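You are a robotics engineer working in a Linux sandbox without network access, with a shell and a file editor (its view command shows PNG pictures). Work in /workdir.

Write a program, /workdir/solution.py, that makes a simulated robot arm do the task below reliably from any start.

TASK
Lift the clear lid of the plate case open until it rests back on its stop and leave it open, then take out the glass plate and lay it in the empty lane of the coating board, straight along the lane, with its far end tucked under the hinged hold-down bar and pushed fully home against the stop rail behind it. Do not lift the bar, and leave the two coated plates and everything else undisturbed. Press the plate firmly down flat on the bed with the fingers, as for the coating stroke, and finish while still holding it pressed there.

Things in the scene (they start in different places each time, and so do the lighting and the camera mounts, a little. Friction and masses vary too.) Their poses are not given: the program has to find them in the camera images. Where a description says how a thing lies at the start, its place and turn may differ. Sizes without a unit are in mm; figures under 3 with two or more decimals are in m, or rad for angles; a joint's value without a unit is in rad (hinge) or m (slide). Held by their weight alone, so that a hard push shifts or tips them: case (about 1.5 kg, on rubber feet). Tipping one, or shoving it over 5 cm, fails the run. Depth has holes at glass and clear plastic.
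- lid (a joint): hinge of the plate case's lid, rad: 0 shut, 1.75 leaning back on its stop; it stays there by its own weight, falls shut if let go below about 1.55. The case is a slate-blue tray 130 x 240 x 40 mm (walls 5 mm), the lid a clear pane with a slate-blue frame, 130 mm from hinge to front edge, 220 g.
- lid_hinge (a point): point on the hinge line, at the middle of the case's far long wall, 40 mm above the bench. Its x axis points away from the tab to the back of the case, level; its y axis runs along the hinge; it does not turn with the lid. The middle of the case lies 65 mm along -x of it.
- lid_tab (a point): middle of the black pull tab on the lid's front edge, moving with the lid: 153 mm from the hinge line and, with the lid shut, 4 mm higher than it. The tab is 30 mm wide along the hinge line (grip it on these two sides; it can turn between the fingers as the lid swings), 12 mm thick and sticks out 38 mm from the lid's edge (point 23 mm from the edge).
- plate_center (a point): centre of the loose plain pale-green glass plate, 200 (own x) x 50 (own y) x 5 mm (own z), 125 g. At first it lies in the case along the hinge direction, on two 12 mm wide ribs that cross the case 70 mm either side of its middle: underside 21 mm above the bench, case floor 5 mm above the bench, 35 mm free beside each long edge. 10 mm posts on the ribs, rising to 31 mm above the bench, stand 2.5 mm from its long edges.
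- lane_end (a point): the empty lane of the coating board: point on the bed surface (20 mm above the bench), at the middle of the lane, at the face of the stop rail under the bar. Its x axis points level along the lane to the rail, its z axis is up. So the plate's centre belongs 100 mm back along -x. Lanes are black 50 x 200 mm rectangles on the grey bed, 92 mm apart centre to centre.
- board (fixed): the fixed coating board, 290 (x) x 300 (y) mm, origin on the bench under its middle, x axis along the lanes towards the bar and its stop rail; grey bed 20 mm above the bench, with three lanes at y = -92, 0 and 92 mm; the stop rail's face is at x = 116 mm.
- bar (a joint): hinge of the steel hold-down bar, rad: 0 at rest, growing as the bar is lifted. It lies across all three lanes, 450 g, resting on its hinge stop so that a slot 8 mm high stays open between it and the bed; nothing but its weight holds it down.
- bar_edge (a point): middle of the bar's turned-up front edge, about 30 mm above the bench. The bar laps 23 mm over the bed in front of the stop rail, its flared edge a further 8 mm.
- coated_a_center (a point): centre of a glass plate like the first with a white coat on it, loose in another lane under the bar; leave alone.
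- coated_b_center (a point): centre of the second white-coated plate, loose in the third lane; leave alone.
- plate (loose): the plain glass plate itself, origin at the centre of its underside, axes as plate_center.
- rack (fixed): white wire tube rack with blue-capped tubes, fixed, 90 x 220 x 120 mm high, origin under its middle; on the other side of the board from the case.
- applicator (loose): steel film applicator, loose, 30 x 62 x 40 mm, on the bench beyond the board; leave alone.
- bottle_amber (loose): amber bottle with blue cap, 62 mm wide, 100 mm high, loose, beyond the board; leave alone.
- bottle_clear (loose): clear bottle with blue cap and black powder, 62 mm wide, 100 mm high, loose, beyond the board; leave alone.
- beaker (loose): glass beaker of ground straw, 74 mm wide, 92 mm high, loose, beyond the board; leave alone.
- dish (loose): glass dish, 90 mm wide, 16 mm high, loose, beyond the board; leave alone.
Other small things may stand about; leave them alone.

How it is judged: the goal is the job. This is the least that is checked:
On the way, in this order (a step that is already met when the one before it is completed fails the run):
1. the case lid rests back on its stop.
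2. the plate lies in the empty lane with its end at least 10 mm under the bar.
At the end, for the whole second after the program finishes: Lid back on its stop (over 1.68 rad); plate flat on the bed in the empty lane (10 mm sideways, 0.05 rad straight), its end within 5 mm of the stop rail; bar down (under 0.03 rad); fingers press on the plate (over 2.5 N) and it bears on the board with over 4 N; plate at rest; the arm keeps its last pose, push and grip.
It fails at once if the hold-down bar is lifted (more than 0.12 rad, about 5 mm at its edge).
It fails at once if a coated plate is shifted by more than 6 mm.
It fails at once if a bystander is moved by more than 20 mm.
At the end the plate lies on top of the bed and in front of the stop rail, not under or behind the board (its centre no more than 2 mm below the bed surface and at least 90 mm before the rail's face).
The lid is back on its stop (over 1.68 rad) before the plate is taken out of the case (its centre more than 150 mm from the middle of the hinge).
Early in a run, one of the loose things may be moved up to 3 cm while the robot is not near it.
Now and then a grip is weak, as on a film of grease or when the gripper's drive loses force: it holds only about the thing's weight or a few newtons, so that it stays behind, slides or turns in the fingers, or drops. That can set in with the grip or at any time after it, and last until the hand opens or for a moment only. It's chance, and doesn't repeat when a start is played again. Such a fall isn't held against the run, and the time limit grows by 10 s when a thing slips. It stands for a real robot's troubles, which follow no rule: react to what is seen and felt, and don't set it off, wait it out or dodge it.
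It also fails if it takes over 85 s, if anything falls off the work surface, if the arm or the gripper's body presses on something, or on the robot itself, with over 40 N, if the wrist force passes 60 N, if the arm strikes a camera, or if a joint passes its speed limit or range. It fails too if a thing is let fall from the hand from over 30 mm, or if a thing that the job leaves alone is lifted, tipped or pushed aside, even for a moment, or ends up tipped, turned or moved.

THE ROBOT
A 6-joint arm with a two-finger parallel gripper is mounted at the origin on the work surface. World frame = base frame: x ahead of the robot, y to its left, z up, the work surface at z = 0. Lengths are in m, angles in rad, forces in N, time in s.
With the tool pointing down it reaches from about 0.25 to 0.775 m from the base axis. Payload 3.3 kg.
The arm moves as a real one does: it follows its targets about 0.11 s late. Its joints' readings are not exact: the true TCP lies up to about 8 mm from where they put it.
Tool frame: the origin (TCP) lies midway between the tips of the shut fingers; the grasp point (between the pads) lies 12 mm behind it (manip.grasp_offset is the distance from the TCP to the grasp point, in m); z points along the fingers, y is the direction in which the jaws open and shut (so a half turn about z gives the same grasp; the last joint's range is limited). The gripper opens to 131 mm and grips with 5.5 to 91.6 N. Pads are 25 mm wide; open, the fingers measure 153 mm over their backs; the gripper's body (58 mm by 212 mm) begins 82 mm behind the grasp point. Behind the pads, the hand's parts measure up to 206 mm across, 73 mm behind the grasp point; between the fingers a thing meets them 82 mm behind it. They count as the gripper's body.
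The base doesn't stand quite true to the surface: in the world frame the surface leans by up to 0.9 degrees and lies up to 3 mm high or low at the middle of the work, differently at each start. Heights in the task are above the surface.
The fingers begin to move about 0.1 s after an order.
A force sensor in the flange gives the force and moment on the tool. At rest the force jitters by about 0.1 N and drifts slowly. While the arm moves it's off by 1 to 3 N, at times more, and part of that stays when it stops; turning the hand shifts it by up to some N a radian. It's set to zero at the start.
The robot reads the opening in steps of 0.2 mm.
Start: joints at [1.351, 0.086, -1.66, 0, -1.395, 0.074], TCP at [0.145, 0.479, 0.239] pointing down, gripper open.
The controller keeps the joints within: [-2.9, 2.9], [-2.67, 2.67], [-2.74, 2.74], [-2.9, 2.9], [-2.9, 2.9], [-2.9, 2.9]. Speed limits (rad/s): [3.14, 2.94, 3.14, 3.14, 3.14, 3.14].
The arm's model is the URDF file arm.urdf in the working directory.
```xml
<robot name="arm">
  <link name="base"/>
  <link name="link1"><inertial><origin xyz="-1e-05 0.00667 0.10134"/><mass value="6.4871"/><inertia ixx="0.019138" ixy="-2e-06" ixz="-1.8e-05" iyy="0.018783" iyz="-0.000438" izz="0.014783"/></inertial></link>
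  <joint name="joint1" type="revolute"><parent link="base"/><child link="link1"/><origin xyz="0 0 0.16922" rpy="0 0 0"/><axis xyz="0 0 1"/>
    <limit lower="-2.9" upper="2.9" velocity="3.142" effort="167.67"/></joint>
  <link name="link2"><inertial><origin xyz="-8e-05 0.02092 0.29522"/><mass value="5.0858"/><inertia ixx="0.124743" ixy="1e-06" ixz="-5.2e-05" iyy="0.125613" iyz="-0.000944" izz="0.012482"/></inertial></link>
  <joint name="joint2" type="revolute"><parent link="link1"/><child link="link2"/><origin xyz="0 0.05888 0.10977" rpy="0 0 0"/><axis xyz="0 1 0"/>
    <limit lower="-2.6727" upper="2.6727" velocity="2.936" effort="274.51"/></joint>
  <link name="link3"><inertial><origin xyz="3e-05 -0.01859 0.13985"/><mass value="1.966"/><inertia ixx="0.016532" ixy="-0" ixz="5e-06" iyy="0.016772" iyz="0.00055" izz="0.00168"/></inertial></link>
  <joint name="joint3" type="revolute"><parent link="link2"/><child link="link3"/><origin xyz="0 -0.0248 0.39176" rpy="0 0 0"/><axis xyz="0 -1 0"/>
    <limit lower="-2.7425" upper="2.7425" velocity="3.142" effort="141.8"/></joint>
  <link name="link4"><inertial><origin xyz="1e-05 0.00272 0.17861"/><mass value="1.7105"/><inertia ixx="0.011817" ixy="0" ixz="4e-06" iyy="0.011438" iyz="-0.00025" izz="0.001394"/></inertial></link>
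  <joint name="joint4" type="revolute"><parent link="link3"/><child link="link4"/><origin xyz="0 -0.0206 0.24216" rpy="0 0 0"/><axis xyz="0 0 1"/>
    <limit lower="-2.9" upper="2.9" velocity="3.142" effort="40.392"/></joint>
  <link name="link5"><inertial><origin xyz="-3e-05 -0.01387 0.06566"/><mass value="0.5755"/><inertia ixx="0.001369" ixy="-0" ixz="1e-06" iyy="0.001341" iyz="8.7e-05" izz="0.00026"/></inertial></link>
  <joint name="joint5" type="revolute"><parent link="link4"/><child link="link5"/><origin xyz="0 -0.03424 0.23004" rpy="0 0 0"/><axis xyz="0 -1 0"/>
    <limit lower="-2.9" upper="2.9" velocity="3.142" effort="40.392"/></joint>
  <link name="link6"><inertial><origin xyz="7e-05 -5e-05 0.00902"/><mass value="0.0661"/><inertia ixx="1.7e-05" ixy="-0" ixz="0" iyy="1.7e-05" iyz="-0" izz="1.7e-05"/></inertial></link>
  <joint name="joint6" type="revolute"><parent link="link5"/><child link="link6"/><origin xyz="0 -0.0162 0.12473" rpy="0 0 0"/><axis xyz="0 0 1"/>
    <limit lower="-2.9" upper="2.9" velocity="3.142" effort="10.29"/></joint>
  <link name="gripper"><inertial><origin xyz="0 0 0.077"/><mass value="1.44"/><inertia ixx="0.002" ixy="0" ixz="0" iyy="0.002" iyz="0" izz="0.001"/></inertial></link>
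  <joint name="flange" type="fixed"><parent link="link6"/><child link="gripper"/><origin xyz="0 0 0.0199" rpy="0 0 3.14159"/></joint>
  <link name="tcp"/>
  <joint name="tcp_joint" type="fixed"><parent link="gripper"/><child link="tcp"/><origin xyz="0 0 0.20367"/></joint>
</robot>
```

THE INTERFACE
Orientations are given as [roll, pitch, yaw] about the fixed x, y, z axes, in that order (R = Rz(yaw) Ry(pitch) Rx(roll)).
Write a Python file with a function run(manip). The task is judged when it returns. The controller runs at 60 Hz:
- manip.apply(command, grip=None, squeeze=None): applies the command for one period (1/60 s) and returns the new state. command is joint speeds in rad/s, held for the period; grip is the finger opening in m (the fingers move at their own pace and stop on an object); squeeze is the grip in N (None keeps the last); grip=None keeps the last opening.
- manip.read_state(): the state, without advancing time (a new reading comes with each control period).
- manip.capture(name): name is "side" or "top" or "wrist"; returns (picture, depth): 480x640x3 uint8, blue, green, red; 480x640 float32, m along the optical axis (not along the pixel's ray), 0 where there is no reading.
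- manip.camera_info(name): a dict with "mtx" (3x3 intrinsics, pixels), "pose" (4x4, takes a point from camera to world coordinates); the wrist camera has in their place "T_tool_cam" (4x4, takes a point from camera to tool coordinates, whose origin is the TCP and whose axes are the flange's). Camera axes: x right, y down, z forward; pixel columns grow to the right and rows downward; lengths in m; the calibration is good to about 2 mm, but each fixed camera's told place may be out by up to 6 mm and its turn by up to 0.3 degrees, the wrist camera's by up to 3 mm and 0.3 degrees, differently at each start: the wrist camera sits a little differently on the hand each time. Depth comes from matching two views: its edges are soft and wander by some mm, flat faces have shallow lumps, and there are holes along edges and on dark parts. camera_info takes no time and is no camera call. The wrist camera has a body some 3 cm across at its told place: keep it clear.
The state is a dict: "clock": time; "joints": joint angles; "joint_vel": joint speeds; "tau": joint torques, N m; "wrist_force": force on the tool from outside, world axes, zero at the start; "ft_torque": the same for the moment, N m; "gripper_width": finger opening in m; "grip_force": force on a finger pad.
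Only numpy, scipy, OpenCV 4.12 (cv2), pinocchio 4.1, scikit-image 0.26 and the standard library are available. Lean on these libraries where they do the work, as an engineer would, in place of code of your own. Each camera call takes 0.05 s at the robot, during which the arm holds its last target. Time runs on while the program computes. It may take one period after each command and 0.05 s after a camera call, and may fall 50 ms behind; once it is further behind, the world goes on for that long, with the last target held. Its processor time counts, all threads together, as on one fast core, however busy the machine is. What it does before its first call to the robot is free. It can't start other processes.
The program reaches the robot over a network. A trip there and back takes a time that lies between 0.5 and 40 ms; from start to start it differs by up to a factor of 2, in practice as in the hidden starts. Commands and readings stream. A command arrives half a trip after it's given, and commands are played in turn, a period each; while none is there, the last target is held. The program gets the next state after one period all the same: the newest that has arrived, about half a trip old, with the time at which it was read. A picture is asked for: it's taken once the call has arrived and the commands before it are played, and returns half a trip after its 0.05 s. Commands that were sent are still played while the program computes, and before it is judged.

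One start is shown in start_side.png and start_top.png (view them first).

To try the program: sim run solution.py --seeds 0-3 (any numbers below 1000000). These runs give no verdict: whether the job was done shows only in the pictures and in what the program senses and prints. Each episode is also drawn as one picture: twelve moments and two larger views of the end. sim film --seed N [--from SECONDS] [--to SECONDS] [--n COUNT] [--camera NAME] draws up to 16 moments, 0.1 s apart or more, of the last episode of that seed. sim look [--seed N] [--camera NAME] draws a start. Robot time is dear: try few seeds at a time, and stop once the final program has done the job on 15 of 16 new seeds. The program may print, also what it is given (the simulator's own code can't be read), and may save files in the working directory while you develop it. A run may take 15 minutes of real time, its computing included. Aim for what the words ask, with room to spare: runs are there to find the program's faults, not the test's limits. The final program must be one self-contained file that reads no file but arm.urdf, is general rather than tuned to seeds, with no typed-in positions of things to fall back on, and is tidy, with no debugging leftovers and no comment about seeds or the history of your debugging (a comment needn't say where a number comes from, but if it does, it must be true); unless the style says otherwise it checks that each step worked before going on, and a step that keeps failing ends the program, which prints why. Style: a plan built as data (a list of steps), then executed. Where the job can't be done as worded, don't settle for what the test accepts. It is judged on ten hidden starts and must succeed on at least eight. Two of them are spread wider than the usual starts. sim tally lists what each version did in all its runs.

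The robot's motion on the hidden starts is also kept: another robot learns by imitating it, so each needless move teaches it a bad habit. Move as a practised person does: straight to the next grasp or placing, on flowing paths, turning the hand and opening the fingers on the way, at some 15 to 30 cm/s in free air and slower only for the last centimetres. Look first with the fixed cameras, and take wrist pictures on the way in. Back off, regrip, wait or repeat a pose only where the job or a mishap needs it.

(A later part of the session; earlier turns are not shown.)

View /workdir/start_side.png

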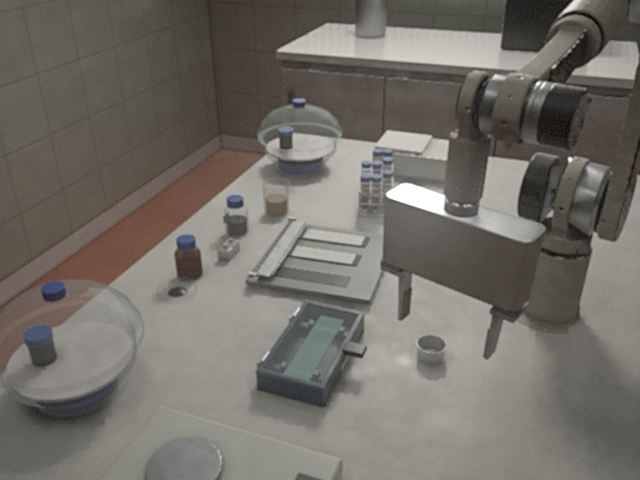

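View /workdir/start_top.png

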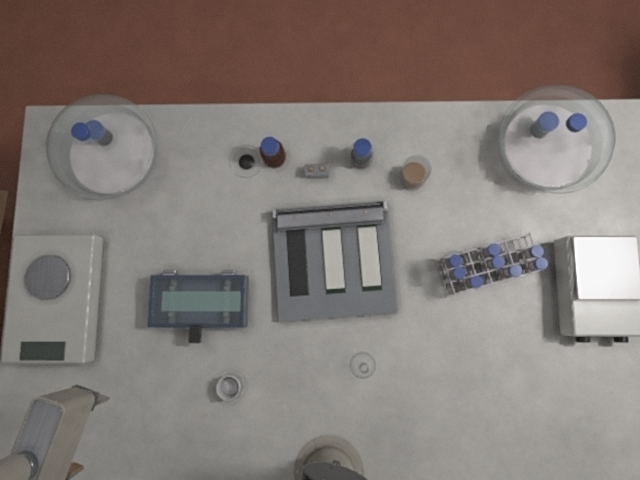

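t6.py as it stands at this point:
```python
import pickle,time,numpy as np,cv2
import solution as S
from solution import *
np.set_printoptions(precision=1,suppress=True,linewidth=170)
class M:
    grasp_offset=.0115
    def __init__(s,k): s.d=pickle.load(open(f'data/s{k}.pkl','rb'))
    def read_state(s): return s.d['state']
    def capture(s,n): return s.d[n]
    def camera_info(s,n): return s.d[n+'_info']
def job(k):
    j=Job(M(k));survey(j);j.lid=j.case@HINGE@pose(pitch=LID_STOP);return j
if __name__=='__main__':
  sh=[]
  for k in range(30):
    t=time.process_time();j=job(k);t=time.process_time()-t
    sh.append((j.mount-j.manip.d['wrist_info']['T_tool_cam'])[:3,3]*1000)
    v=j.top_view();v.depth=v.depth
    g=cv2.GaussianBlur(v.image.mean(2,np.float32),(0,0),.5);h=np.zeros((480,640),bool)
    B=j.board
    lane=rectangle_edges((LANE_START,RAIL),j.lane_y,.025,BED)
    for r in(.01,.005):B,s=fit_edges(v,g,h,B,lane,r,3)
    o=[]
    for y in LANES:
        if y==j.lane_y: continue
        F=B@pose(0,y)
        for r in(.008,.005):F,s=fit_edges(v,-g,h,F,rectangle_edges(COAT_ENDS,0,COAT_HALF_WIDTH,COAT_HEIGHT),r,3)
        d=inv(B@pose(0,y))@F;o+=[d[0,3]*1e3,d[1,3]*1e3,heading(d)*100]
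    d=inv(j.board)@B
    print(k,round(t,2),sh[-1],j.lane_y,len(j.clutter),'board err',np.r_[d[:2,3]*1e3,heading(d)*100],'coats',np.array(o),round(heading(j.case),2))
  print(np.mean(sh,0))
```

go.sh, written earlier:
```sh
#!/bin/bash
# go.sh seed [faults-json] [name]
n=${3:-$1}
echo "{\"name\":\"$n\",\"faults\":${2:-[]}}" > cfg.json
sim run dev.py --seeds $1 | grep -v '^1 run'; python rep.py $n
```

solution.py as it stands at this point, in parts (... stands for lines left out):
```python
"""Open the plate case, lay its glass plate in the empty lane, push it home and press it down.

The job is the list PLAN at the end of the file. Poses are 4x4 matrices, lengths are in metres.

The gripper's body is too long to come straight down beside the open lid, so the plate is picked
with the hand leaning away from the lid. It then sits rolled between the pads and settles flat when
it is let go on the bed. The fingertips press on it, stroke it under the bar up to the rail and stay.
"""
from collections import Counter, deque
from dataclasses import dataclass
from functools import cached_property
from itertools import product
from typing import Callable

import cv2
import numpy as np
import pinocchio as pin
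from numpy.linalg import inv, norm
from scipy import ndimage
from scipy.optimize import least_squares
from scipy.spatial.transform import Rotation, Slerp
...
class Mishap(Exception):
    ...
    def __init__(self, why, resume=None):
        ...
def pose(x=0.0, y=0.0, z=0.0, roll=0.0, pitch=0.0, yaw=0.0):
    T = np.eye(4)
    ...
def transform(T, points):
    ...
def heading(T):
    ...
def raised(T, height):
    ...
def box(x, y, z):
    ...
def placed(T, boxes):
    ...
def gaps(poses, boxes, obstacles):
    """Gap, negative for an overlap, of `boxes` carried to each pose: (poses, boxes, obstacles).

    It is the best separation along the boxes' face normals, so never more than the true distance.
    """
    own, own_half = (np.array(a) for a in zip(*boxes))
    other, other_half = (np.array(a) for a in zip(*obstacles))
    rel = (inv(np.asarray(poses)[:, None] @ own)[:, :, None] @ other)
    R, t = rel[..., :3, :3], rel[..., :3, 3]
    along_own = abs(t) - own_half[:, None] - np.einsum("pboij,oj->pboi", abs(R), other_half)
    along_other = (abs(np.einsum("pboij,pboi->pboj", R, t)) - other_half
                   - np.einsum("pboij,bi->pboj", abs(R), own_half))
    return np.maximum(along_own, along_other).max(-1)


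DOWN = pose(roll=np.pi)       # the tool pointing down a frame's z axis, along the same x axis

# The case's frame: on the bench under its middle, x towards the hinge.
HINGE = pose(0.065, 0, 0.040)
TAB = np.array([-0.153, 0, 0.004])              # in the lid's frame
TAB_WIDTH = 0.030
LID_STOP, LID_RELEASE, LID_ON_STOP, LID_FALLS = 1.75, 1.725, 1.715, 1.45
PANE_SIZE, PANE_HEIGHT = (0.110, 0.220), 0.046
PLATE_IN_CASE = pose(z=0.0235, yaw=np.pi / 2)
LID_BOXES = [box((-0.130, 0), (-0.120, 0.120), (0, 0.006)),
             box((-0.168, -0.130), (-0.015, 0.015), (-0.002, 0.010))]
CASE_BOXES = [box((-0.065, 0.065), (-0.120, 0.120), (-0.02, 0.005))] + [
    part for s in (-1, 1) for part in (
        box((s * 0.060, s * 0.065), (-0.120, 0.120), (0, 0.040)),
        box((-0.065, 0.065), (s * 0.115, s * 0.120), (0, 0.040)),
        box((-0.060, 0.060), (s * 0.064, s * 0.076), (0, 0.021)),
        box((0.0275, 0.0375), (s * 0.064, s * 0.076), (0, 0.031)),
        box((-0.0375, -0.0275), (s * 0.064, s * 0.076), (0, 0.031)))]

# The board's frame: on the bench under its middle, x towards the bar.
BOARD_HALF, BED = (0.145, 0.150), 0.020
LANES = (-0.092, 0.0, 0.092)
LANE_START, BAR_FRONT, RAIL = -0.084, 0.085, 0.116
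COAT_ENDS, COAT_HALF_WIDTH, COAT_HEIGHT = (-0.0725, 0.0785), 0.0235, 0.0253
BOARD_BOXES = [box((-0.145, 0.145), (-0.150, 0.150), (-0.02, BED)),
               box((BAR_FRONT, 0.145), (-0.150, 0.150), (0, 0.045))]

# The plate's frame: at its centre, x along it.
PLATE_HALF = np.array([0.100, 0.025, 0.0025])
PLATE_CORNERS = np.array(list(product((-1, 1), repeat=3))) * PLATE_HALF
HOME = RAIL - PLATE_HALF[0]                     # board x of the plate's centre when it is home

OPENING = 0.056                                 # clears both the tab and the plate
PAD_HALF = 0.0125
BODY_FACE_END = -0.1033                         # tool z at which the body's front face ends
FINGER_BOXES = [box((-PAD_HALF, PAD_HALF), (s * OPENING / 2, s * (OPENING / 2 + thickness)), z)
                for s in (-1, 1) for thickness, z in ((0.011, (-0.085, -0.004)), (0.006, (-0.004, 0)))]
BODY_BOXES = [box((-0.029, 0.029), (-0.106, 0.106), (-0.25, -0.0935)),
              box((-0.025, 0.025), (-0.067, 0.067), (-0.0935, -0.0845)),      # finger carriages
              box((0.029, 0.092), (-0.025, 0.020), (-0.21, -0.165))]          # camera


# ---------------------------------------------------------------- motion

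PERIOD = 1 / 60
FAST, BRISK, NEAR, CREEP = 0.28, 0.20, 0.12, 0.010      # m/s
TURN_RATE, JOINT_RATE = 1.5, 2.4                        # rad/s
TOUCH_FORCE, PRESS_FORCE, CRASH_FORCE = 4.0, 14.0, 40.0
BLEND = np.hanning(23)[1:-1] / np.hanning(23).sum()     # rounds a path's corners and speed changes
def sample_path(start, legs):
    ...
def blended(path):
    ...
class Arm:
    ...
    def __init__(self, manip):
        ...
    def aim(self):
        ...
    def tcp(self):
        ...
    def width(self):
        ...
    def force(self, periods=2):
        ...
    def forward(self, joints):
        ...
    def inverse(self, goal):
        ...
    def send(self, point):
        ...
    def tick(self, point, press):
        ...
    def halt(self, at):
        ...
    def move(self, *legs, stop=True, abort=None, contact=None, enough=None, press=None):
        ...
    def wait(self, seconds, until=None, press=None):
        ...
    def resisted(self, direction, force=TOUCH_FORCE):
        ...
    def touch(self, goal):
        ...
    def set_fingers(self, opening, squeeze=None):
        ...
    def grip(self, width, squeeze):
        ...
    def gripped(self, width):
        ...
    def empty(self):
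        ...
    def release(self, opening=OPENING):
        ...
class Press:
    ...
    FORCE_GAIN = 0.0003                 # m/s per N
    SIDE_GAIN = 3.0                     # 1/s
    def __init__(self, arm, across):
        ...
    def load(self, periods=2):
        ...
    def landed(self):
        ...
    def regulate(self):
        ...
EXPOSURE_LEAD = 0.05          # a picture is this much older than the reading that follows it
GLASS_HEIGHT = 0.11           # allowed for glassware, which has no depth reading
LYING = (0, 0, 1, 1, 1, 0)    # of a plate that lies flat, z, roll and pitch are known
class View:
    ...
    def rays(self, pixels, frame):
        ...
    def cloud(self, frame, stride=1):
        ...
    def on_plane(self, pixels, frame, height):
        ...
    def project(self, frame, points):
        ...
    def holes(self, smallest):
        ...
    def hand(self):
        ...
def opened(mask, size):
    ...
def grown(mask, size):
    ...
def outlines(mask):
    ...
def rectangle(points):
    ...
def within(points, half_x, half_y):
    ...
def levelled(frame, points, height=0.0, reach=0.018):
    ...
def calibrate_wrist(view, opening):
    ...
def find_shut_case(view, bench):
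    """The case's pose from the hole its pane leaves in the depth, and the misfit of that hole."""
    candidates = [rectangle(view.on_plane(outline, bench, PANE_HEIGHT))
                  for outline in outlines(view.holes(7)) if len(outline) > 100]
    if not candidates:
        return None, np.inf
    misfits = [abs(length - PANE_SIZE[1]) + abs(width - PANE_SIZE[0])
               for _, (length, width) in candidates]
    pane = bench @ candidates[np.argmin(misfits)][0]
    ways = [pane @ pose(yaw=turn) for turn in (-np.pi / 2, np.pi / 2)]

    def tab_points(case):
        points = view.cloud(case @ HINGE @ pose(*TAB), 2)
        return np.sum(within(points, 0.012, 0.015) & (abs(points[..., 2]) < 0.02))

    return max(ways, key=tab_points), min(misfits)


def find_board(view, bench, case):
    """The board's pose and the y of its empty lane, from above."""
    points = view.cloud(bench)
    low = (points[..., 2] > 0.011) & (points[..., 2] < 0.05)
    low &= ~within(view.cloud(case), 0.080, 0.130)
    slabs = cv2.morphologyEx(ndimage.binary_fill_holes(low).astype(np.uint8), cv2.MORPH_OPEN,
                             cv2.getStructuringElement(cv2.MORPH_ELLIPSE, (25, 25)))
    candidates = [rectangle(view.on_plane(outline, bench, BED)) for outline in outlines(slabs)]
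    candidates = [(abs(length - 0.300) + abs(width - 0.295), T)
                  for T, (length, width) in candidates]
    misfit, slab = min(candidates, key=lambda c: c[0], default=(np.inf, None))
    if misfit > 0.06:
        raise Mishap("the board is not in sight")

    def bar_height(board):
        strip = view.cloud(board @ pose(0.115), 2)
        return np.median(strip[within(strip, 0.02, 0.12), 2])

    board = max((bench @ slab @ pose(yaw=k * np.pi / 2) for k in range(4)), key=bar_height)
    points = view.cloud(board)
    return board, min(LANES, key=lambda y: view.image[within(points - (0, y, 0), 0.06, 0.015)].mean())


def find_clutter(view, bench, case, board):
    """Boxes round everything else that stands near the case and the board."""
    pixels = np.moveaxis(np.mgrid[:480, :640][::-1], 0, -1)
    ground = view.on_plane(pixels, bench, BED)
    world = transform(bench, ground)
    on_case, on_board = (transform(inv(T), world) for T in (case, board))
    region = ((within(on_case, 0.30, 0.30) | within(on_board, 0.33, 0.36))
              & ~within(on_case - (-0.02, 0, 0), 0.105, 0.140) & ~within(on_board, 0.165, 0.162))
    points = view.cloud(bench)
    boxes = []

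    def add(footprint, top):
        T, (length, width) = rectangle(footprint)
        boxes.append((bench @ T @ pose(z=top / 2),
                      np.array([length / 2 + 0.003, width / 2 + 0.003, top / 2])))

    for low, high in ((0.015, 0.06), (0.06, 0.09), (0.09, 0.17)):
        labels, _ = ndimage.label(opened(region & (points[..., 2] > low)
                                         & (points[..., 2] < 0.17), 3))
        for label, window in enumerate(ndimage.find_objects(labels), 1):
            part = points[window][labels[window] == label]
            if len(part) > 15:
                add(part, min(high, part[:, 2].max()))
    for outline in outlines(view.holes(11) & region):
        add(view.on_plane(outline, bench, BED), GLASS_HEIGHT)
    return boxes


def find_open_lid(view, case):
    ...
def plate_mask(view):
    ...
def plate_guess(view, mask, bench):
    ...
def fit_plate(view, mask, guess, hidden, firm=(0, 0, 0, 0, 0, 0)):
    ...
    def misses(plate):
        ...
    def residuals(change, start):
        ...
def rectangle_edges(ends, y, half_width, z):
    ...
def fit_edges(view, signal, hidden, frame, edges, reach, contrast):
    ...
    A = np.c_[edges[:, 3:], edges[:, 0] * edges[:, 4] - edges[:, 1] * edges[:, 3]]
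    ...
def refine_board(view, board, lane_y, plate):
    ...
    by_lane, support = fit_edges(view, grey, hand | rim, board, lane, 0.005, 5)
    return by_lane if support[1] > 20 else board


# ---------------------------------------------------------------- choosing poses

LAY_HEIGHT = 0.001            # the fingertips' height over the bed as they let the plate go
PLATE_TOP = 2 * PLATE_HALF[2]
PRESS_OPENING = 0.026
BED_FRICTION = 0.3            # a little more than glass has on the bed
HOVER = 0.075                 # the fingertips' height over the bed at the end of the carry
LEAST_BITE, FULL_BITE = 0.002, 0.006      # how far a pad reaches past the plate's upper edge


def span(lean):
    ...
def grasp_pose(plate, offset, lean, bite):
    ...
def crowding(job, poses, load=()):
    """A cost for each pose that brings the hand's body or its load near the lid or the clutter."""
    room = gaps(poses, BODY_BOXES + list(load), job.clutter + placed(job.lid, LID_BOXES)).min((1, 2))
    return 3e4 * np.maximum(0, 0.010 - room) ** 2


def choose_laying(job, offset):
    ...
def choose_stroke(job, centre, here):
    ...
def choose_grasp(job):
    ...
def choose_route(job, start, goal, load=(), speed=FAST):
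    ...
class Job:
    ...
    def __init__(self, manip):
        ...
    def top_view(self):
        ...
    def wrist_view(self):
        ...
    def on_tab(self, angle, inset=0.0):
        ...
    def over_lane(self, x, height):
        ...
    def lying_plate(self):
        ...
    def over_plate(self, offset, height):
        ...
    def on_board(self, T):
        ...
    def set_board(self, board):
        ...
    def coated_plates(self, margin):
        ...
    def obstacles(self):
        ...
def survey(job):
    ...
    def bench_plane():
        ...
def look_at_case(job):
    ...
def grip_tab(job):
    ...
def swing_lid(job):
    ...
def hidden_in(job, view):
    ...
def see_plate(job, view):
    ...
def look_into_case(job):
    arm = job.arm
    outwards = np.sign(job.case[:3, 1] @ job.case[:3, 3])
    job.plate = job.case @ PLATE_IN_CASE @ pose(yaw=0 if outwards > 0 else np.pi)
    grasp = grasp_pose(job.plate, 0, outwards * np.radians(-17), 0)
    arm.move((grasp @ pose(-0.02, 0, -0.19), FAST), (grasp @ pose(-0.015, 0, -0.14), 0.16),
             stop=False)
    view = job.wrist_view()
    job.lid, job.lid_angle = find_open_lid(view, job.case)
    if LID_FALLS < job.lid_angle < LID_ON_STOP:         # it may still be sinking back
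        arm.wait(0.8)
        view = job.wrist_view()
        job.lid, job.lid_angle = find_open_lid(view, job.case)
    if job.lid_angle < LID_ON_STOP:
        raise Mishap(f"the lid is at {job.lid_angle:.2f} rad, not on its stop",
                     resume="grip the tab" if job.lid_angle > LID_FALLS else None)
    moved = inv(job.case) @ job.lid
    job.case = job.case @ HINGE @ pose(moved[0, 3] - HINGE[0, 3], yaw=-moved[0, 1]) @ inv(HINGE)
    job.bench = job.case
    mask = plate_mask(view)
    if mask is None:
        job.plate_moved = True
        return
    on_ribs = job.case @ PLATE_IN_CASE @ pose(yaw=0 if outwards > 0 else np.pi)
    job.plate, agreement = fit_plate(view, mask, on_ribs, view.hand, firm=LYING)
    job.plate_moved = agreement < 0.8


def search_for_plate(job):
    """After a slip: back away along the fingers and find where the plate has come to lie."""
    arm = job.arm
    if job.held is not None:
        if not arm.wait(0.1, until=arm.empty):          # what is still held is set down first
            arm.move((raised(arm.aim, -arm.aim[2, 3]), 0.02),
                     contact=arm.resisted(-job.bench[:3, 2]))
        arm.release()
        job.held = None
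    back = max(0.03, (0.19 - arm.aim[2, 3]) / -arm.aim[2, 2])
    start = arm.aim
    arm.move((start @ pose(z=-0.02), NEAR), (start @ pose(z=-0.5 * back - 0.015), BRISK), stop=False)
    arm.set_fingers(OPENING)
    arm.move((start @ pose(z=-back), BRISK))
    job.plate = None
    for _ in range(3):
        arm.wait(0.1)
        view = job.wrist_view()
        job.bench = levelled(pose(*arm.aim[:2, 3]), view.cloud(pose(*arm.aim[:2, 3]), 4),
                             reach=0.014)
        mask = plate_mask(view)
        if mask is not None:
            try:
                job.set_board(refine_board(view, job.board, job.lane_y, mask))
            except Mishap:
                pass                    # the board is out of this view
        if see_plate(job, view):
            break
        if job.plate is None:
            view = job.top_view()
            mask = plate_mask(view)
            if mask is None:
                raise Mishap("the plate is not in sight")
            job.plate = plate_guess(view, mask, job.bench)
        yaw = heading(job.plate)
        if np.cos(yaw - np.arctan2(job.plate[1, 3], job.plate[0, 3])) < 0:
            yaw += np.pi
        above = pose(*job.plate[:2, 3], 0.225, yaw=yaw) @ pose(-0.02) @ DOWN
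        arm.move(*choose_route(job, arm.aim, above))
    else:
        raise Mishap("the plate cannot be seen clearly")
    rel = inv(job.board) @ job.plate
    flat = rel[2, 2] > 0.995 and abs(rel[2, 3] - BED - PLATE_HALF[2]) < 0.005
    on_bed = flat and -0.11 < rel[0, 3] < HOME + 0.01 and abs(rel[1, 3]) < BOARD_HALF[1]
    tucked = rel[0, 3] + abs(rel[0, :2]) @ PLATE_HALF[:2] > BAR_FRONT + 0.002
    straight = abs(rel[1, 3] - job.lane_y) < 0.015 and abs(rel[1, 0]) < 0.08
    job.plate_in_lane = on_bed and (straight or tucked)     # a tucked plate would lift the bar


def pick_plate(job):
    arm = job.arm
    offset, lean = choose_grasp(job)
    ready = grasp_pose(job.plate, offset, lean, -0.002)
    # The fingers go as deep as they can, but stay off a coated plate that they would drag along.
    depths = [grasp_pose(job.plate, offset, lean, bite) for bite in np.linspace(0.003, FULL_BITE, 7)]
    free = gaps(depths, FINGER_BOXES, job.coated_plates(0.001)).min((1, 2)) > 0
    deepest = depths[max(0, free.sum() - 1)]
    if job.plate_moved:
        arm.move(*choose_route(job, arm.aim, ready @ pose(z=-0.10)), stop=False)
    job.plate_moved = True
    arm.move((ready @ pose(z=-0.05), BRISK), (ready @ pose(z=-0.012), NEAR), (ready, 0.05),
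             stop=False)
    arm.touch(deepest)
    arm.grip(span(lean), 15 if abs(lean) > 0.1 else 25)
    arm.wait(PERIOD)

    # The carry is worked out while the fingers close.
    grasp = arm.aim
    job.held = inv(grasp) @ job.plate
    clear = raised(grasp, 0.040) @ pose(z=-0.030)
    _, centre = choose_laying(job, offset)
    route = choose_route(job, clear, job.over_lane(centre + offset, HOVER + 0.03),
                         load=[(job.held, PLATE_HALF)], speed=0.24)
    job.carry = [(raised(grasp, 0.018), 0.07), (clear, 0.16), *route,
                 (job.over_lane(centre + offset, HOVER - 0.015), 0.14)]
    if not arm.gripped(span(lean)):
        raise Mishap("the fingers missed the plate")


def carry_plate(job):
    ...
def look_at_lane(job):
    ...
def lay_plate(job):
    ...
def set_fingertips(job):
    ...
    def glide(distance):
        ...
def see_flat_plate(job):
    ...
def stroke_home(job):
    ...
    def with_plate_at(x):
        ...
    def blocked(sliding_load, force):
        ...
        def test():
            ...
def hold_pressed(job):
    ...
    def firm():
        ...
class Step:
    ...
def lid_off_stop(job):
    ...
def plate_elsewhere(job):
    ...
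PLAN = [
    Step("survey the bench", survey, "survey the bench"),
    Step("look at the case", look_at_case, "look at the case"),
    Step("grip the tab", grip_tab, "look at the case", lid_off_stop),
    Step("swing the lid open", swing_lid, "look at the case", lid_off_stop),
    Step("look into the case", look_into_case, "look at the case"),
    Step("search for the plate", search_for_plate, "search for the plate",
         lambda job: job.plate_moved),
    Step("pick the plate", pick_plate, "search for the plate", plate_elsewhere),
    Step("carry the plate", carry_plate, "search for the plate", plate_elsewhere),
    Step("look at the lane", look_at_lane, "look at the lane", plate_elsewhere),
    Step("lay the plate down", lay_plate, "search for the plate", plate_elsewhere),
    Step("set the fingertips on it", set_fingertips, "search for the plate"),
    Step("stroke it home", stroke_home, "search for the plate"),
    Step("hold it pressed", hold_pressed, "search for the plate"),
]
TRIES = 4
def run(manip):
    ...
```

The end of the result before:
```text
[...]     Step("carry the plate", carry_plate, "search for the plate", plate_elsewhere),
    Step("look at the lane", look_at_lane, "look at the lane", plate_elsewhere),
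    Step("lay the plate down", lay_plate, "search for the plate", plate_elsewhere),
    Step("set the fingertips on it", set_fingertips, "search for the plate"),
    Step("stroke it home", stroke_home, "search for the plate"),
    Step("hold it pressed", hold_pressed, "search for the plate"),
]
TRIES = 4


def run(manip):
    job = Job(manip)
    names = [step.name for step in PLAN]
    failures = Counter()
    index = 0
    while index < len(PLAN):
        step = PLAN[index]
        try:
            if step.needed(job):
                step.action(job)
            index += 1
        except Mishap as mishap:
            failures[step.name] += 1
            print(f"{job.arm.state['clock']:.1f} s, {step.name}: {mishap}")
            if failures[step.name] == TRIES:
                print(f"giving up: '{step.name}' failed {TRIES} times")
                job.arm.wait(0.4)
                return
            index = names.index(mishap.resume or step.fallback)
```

```bash
cd /workdir; python - <<'E'
s=open('solution.py').read()
def rep(a,b):
    global s
    assert s.count(a)==1,(s.count(a),a)
    s=s.replace(a,b)
def block(a,b,new):
    global s
    i=s.index(a);j=s.index(b,i);s=s[:i]+new+s[j:]
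rep('''        job.bench = levelled(pose(*arm.aim[:2, 3]), view.cloud(pose(*arm.aim[:2, 3]), 4),
                             reach=0.014)
''','')
block("    pane = bench @ candidates","def find_board",'''    pane = candidates[np.argmin(misfits)][0]
    ways = [pane @ pose(yaw=turn) for turn in (-np.pi / 2, np.pi / 2)]
    return bench @ max(ways, key=lambda T: T[0, 0]), min(misfits)       # hinged on the far wall


''')
block("    points = view.cloud(board)\n    return board, min(LANES","def find_clutter",'''
    def brightness(y):
        strip = np.array(list(product(np.linspace(-0.06, 0.06, 25), (y - 0.01, y + 0.01), [BED])))
        u, v = np.int32(np.round(view.project(board, strip))).T
        return view.image[v, u].mean()

    return board, min(LANES, key=brightness)


''')
block("The gripper's body is too long",'"""\nfrom coll','''The gripper's body is too long to come straight down beside the open lid, so the plate is picked
with the hand leaning away from the lid. It then sits rolled between the pads and settles flat
when it is let go on the bed. The fingertips press on it, stroke it under the bar up to the rail,
and stay there.
''')
rep('''                for s in (-1, 1) for thickness, z in ((0.011, (-0.085, -0.004)), (0.006, (-0.004, 0)))]
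''','''                for s in (-1, 1)
                for thickness, z in ((0.011, (-0.085, -0.004)), (0.006, (-0.004, 0)))]
''')
rep('''    room = gaps(poses, BODY_BOXES + list(load), job.clutter + placed(job.lid, LID_BOXES)).min((1, 2))
''','''    obstacles = job.clutter + placed(job.lid, LID_BOXES)
    room = gaps(poses, BODY_BOXES + list(load), obstacles).min((1, 2))
''')
rep('''    back = max(0.03, (0.19 - arm.aim[2, 3]) / -arm.aim[2, 2])
    start = arm.aim
    arm.move((start @ pose(z=-0.02), NEAR), (start @ pose(z=-0.5 * back - 0.015), BRISK), stop=False)
    arm.set_fingers(OPENING)
''','''    start = arm.aim
    back = max(0.03, (0.19 - start[2, 3]) / -start[2, 2])
    arm.move((start @ pose(z=-0.02), NEAR), (start @ pose(z=-0.015 - back / 2), BRISK), stop=False)
    arm.set_fingers(OPENING)            # only now, as fingers that press would drag the plate
''')
rep('''    depths = [grasp_pose(job.plate, offset, lean, bite) for bite in np.linspace(0.003, FULL_BITE, 7)]
''','''    bites = np.linspace(0.003, FULL_BITE, 7)
    depths = [grasp_pose(job.plate, offset, lean, bite) for bite in bites]
''')
rep('''    job.plate = job.case @ PLATE_IN_CASE @ pose(yaw=0 if outwards > 0 else np.pi)
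    grasp = grasp_pose(job.plate, 0,''','''    on_ribs = PLATE_IN_CASE @ pose(yaw=0 if outwards > 0 else np.pi)
    grasp = grasp_pose(job.case @ on_ribs, 0,''')
rep('''    on_ribs = job.case @ PLATE_IN_CASE @ pose(yaw=0 if outwards > 0 else np.pi)
    job.plate, agreement = fit_plate(view, mask, on_ribs,''','''    job.plate, agreement = fit_plate(view, mask, job.case @ on_ribs,''')
# split the long search step
rep('''def search_for_plate(job):
    """After a slip: back away along the fingers and find where the plate has come to lie."""
''','''def back_away(job):
    """Let go of the plate, if need be, and draw back along the fingers to where it can be seen."""
''')
rep('''    arm.move((start @ pose(z=-back), BRISK))
''','''    arm.move((start @ pose(z=-back), BRISK))


def search_for_plate(job):
    """After a mishap: find where the plate has come to lie."""
    arm = job.arm
    back_away(job)
''')
rep("PLATE_TOP = 2 * PLATE_HALF[2]\n","")
rep("HOME = RAIL","PLATE_TOP = 2 * PLATE_HALF[2]\nHOME = RAIL")
open('solution.py','w').write(s)
E
awk 'length>100{print FILENAME": "FNR": "length}' solution.py; OMP_NUM_THREADS=1 python -c "
from t6 import *
print([(j.lane_y,round(heading(j.case),2)) for j in map(job,range(30))])"; sim run solution.py --seeds 100-107
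```

```text
[(0.0, np.float64(-0.16)), (0.092, np.float64(0.19)), (0.092, np.float64(-0.15)), (-0.092, np.float64(-0.18)), (0.0, np.float64(0.08)), (-0.092, np.float64(0.32)), (-0.092, np.float64(0.26)), (0.0, np.float64(-0.06)), (0.0, np.float64(-0.1)), (-0.092, np.float64(0.12)), (0.092, np.float64(-0.27)), (0.092, np.float64(-0.42)), (0.0, np.float64(0.05)), (0.0, np.float64(-0.01)), (0.092, np.float64(0.48)), (0.0, np.float64(0.18)), (0.0, np.float64(-0.09)), (-0.092, np.float64(0.33)), (0.0, np.float64(0.15)), (0.0, np.float64(0.0)), (-0.092, np.float64(-0.48)), (0.0, np.float64(-0.1)), (0.092, np.float64(-0.11)), (0.0, np.float64(0.19)), (0.092, np.float64(-0.05)), (0.092, np.float64(-0.12)), (0.092, np.float64(0.42)), (0.092, np.float64(0.47)), (0.0, np.float64(-0.31)), (0.0, np.float64(-0.43))]
seed 100: ran (17.22 s)
  peaks (forces smoothed over 0.04 s; joint_speed as a share of its limit): {'wrist_N': 21.8, 'joint_speed': 0.4}
  printed:
    done: the plate is home, -0.1 mm and -0.007 rad off the lane's middle, pressed with 17 N
seed 101: ran (19.67 s, 0.06 s of it while the program computed)
  peaks (forces smoothed over 0.04 s; joint_speed as a share of its limit): {'wrist_N': 22.03, 'joint_speed': 0.35}
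  printed:
    done: the plate is home, -0.4 mm and 0.002 rad off the lane's middle, pressed with 17 N
seed 102: ran (19.96 s, 0.11 s of it while the program computed)
  peaks (forces smoothed over 0.04 s; joint_speed as a share of its limit): {'wrist_N': 22.86, 'joint_speed': 0.4}
  printed:
    done: the plate is home, -0.4 mm and 0.004 rad off the lane's middle, pressed with 19 N
seed 103: ran (17.58 s, 0.05 s of it while the program computed)
  peaks (forces smoothed over 0.04 s; joint_speed as a share of its limit): {'wrist_N': 23.38, 'joint_speed': 0.42}
  printed:
    done: the plate is home, 0.1 mm and 0.002 rad off the lane's middle, pressed with 19 N
seed 104: ran (19.69 s, 0.13 s of it while the program computed)
  peaks (forces smoothed over 0.04 s; joint_speed as a share of its limit): {'wrist_N': 21.69, 'joint_speed': 0.39}
  printed:
    done: the plate is home, -0.3 mm and -0.002 rad off the lane's middle, pressed with 17 N
seed 105: ran (17.29 s, 0.1 s of it while the program computed)
  peaks (forces smoothed over 0.04 s; joint_speed as a share of its limit): {'wrist_N': 21.22, 'joint_speed': 0.35}
  printed:
    done: the plate is home, -0.6 mm and 0.003 rad off the lane's middle, pressed with 17 N
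seed 106: ran (17.72 s, 0.15 s of it while the program computed)
  peaks (forces smoothed over 0.04 s; joint_speed as a share of its limit): {'wrist_N': 22.78, 'joint_speed': 0.46}
  printed:
    done: the plate is home, 0.3 mm and 0.012 rad off the lane's middle, pressed with 18 N
seed 107: ran (19.34 s, 0.07 s of it while the program computed)
  peaks (forces smoothed over 0.04 s; joint_speed as a share of its limit): {'wrist_N': 22.08, 'joint_speed': 0.44}
  printed:
    done: the plate is home, -0.3 mm and 0.008 rad off the lane's middle, pressed with 17 N
seed 100 drawn, picture: /workdir/pics/film_59_100.png
seed 101 drawn, picture: /workdir/pics/film_59_101.png
seed 102 drawn, picture: /workdir/pics/film_59_102.png
seed 103 drawn, picture: /workdir/pics/film_59_103.png
seed 104 drawn, picture: /workdir/pics/film_59_104.png
seed 105 drawn, picture: /workdir/pics/film_59_105.png
seed 106 drawn, picture: /workdir/pics/film_59_106.png
seed 107 drawn, picture: /workdir/pics/film_59_107.png
8 run
```

```bash
cd /workdir; python -c "
import cv2,numpy as np
ims=[cv2.resize(cv2.imread(f'pics/film_59_{k}.png')[675:],None,fx=.8,fy=.8) for k in range(100,108)]
cv2.imwrite('pics/a.png',np.vstack([np.hstack(ims[i:i+2]) for i in range(0,8,2)]))"; sim tally | tail -3
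```

View /workdir/pics/a.png

```text
version 6, dev.py: 8 runs, on seeds 5-7,10-14; peak wrist force 28 N, highest fall 60 mm, largest shift of a thing to be left alone 4 mm
version 7, dev.py: 4 runs, on seeds 0,4,7,11; peak wrist force 26 N, highest fall 68 mm, largest shift of a thing to be left alone 0 mm
version 8, solution.py as it stands: 8 runs, on seeds 100-107; peak wrist force 23 N, highest fall 4 mm, largest shift of a thing to be left alone 0 mm
```

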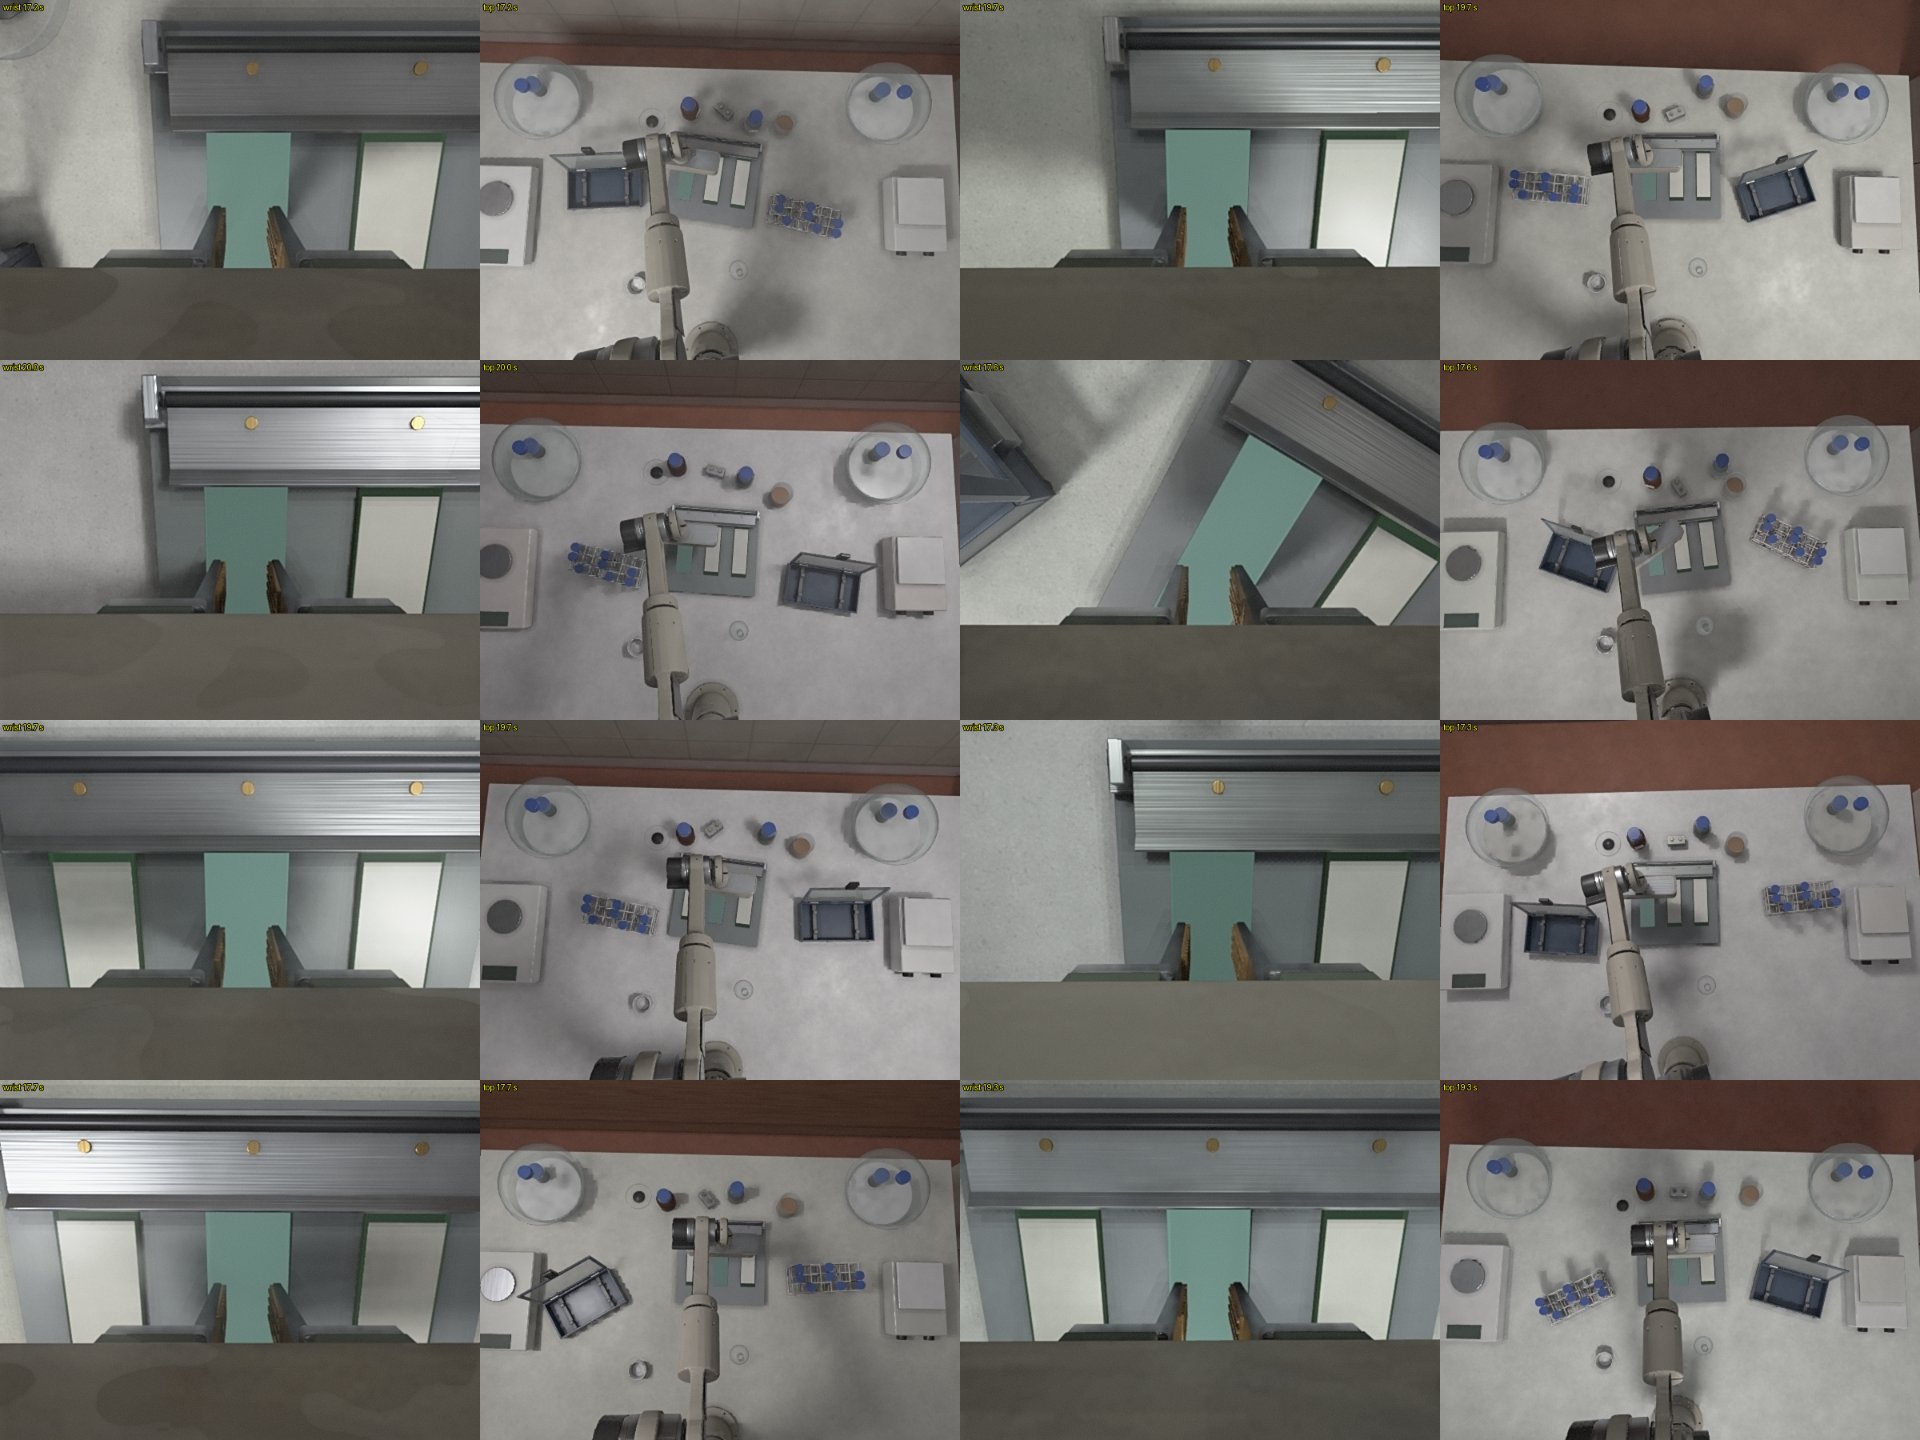

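```bash
cd /workdir; sim run solution.py --seeds 108-115 | grep -v drawn; python -c "
import cv2,numpy as np,glob
ims=[cv2.resize(cv2.imread(glob.glob(f'pics/film_*_{k}.png')[0])[675:],None,fx=.8,fy=.8) for k in range(108,116)]
cv2.imwrite('pics/a.png',np.vstack([np.hstack(ims[i:i+2]) for i in range(0,8,2)]))"; sim tally | tail -1
```

View /workdir/pics/a.png

```text
seed 108: ran (17.92 s, 0.12 s of it while the program computed)
  peaks (forces smoothed over 0.04 s; joint_speed as a share of its limit): {'wrist_N': 22.16, 'joint_speed': 0.36}
  printed:
    done: the plate is home, -0.2 mm and 0.000 rad off the lane's middle, pressed with 17 N
seed 109: ran (19.12 s, 0.12 s of it while the program computed)
  peaks (forces smoothed over 0.04 s; joint_speed as a share of its limit): {'wrist_N': 22.49, 'joint_speed': 0.41}
  printed:
    done: the plate is home, -0.1 mm and -0.004 rad off the lane's middle, pressed with 18 N
seed 110: ran (19.12 s, 0.09 s of it while the program computed)
  peaks (forces smoothed over 0.04 s; joint_speed as a share of its limit): {'wrist_N': 21.94, 'joint_speed': 0.41}
  printed:
    done: the plate is home, -0.2 mm and 0.001 rad off the lane's middle, pressed with 17 N
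seed 111: ran (19.93 s, 0.1 s of it while the program computed)
  peaks (forces smoothed over 0.04 s; joint_speed as a share of its limit): {'wrist_N': 22.32, 'joint_speed': 0.48}
  printed:
    done: the plate is home, -0.5 mm and 0.003 rad off the lane's middle, pressed with 18 N
seed 112: ran (21.32 s, 0.12 s of it while the program computed)
  peaks (forces smoothed over 0.04 s; joint_speed as a share of its limit): {'wrist_N': 23.29, 'joint_speed': 0.36}
  printed:
    9.6 s, carry the plate: the plate slipped out of the fingers
    done: the plate is home, -0.2 mm and -0.000 rad off the lane's middle, pressed with 18 N
seed 113: ran (17.5 s, 0.14 s of it while the program computed)
  peaks (forces smoothed over 0.04 s; joint_speed as a share of its limit): {'wrist_N': 22.72, 'joint_speed': 0.38}
  printed:
    done: the plate is home, 0.8 mm and -0.016 rad off the lane's middle, pressed with 18 N
seed 114: ran (17.16 s, 0.06 s of it while the program computed)
  peaks (forces smoothed over 0.04 s; joint_speed as a share of its limit): {'wrist_N': 22.65, 'joint_speed': 0.39}
  printed:
    done: the plate is home, -0.2 mm and 0.003 rad off the lane's middle, pressed with 17 N
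seed 115: ran (19.49 s, 0.12 s of it while the program computed)
  peaks (forces smoothed over 0.04 s; joint_speed as a share of its limit): {'wrist_N': 21.84, 'joint_speed': 0.41}
  printed:
    done: the plate is home, -0.3 mm and 0.001 rad off the lane's middle, pressed with 17 N
8 run
version 8, solution.py as it stands: 16 runs, on seeds 100-115; peak wrist force 23 N, highest fall 4 mm, largest shift of a thing to be left alone 0 mm
```

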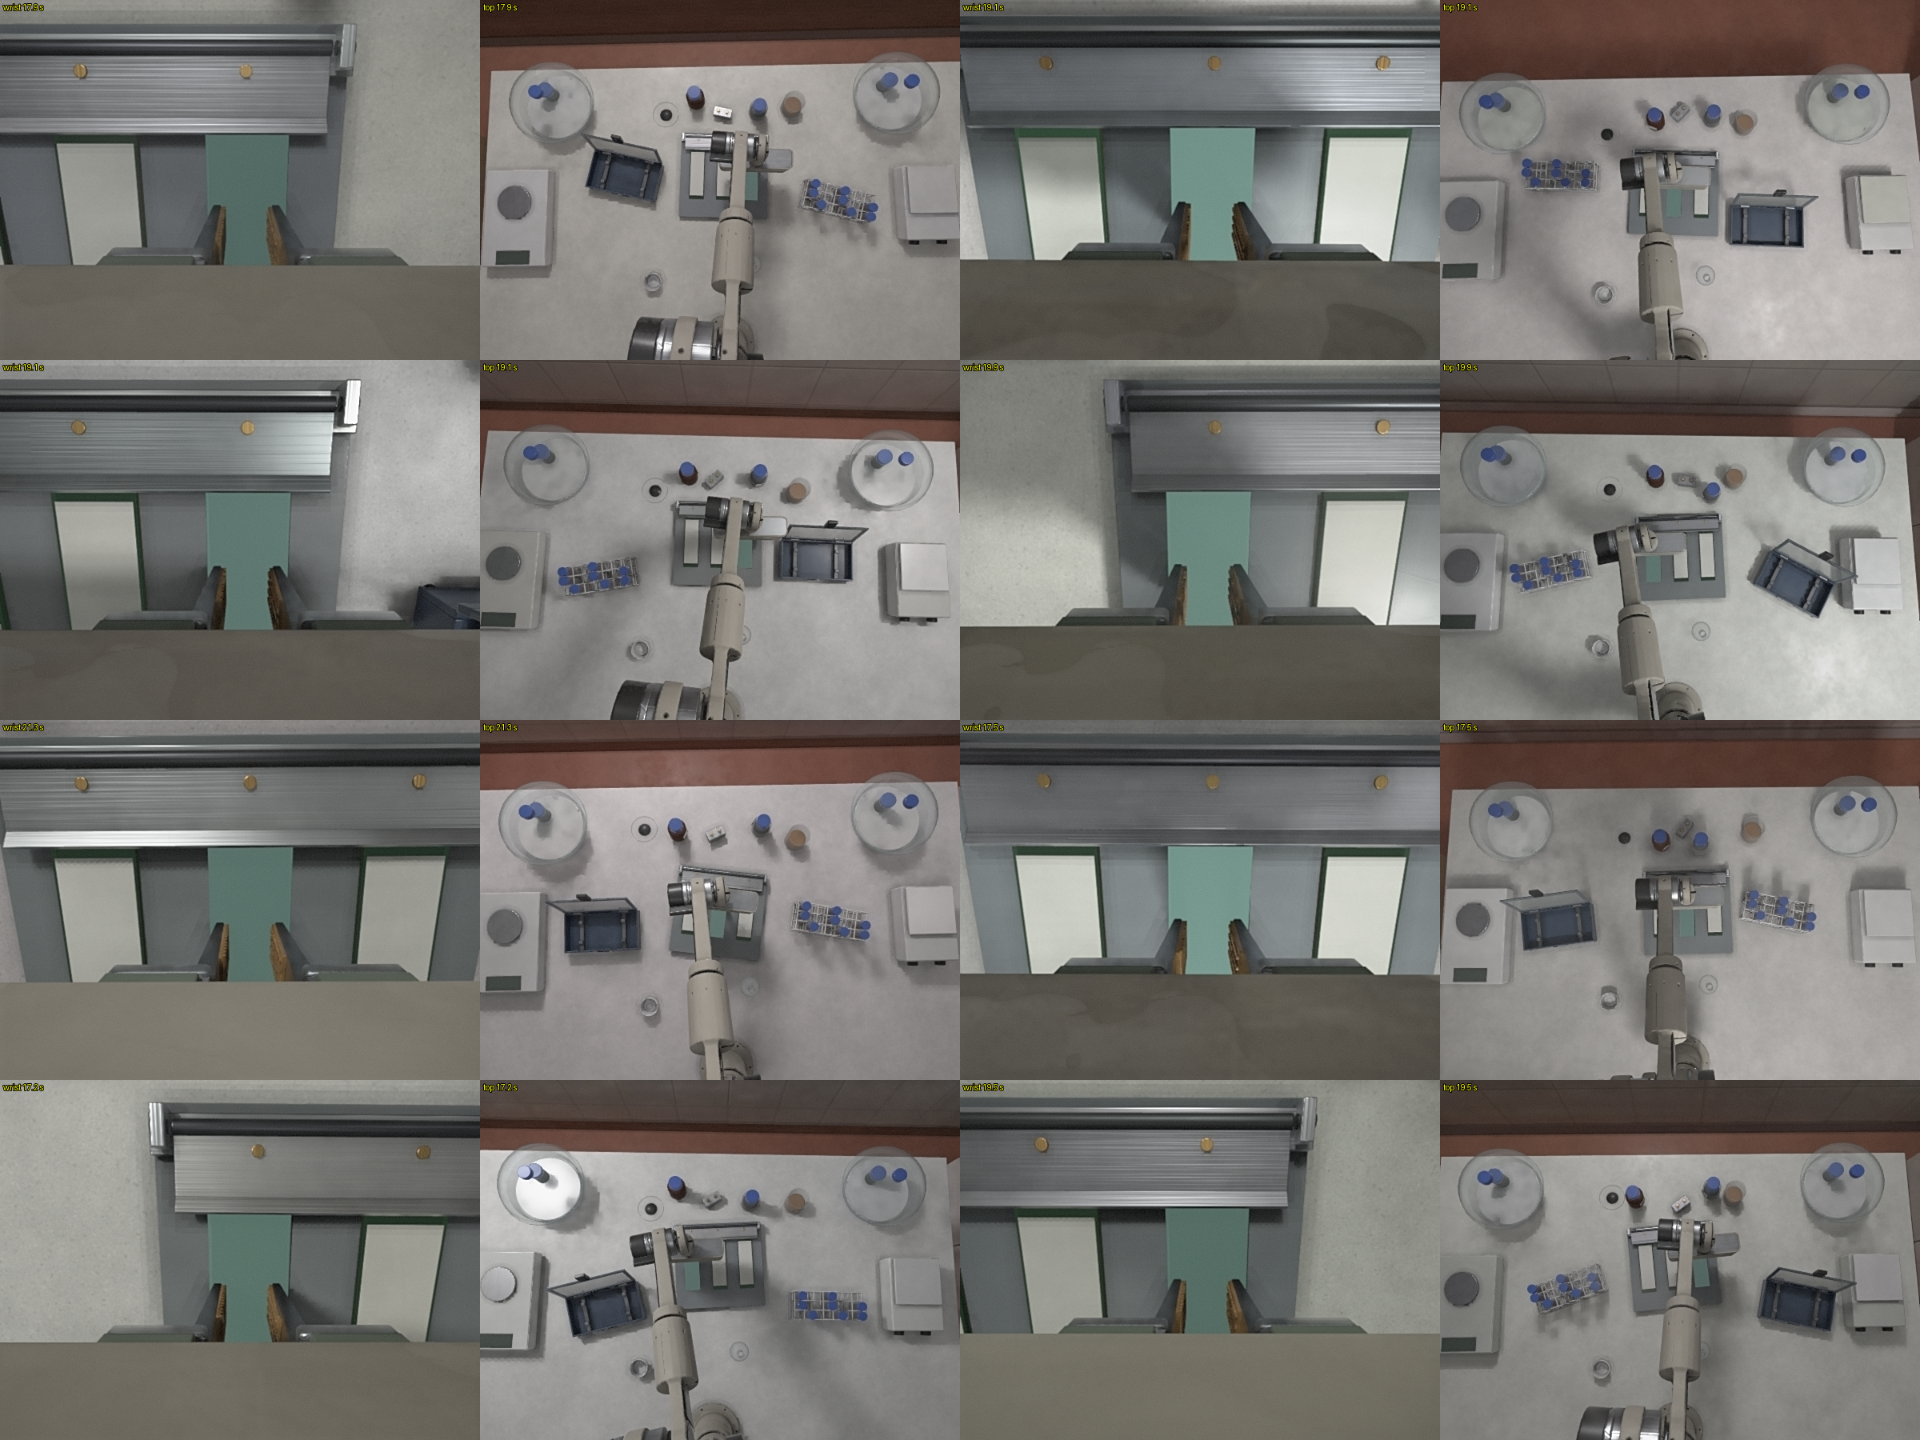

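```bash
cd /workdir; grep -n -i -E "seed|debug|pickle|open\(|todo|print" solution.py; python - <<'E'
import re,ast
s=open('solution.py').read();t=ast.parse(s)
names={n.name for n in ast.walk(t) if isinstance(n,(ast.FunctionDef,ast.ClassDef))}|set(re.findall(r'\b[A-Z][A-Z_]{2,}\b',s))
print('unused:',[n for n in names if len(re.findall(r'\b'+n+r'\b',s))<2])
E
mkdir -p scratch; mv base.py cap.py dev.py e1.* e2.* t[0-9]*.py v.py rep.py go.sh keep1.py cfg.json data logs scratch/; rm -rf __pycache__; ls; sim tally | tail -1 | cut -c1-60
```

```text
479:    def add(footprint, top):
480:        T, (length, width) = rectangle(footprint)
520:    footprint, _ = rectangle(view.on_plane(outlines(mask)[0], bench, BED))
521:    return bench @ footprint @ pose(z=BED)
1145:    print(f"done: the plate is home, {side * 1000:.1f} mm and {turn:.3f} rad off the lane's middle,"
1199:            print(f"{job.arm.state['clock']:.1f} s, {step.name}: {mishap}")
1201:                print(f"giving up: '{step.name}' failed {TRIES} times")
unused: ['CHAIN_APPROX_NONE', 'RETR_EXTERNAL', 'LOCAL_WORLD_ALIGNED', 'INTER_LINEAR', 'INTER_NEAREST', 'MORPH_ELLIPSE']
arm.urdf
pics
scratch
solution.py
start_side.png
start_top.png
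version 8, solution.py as it stands: 16 runs, on seeds 100-1
```

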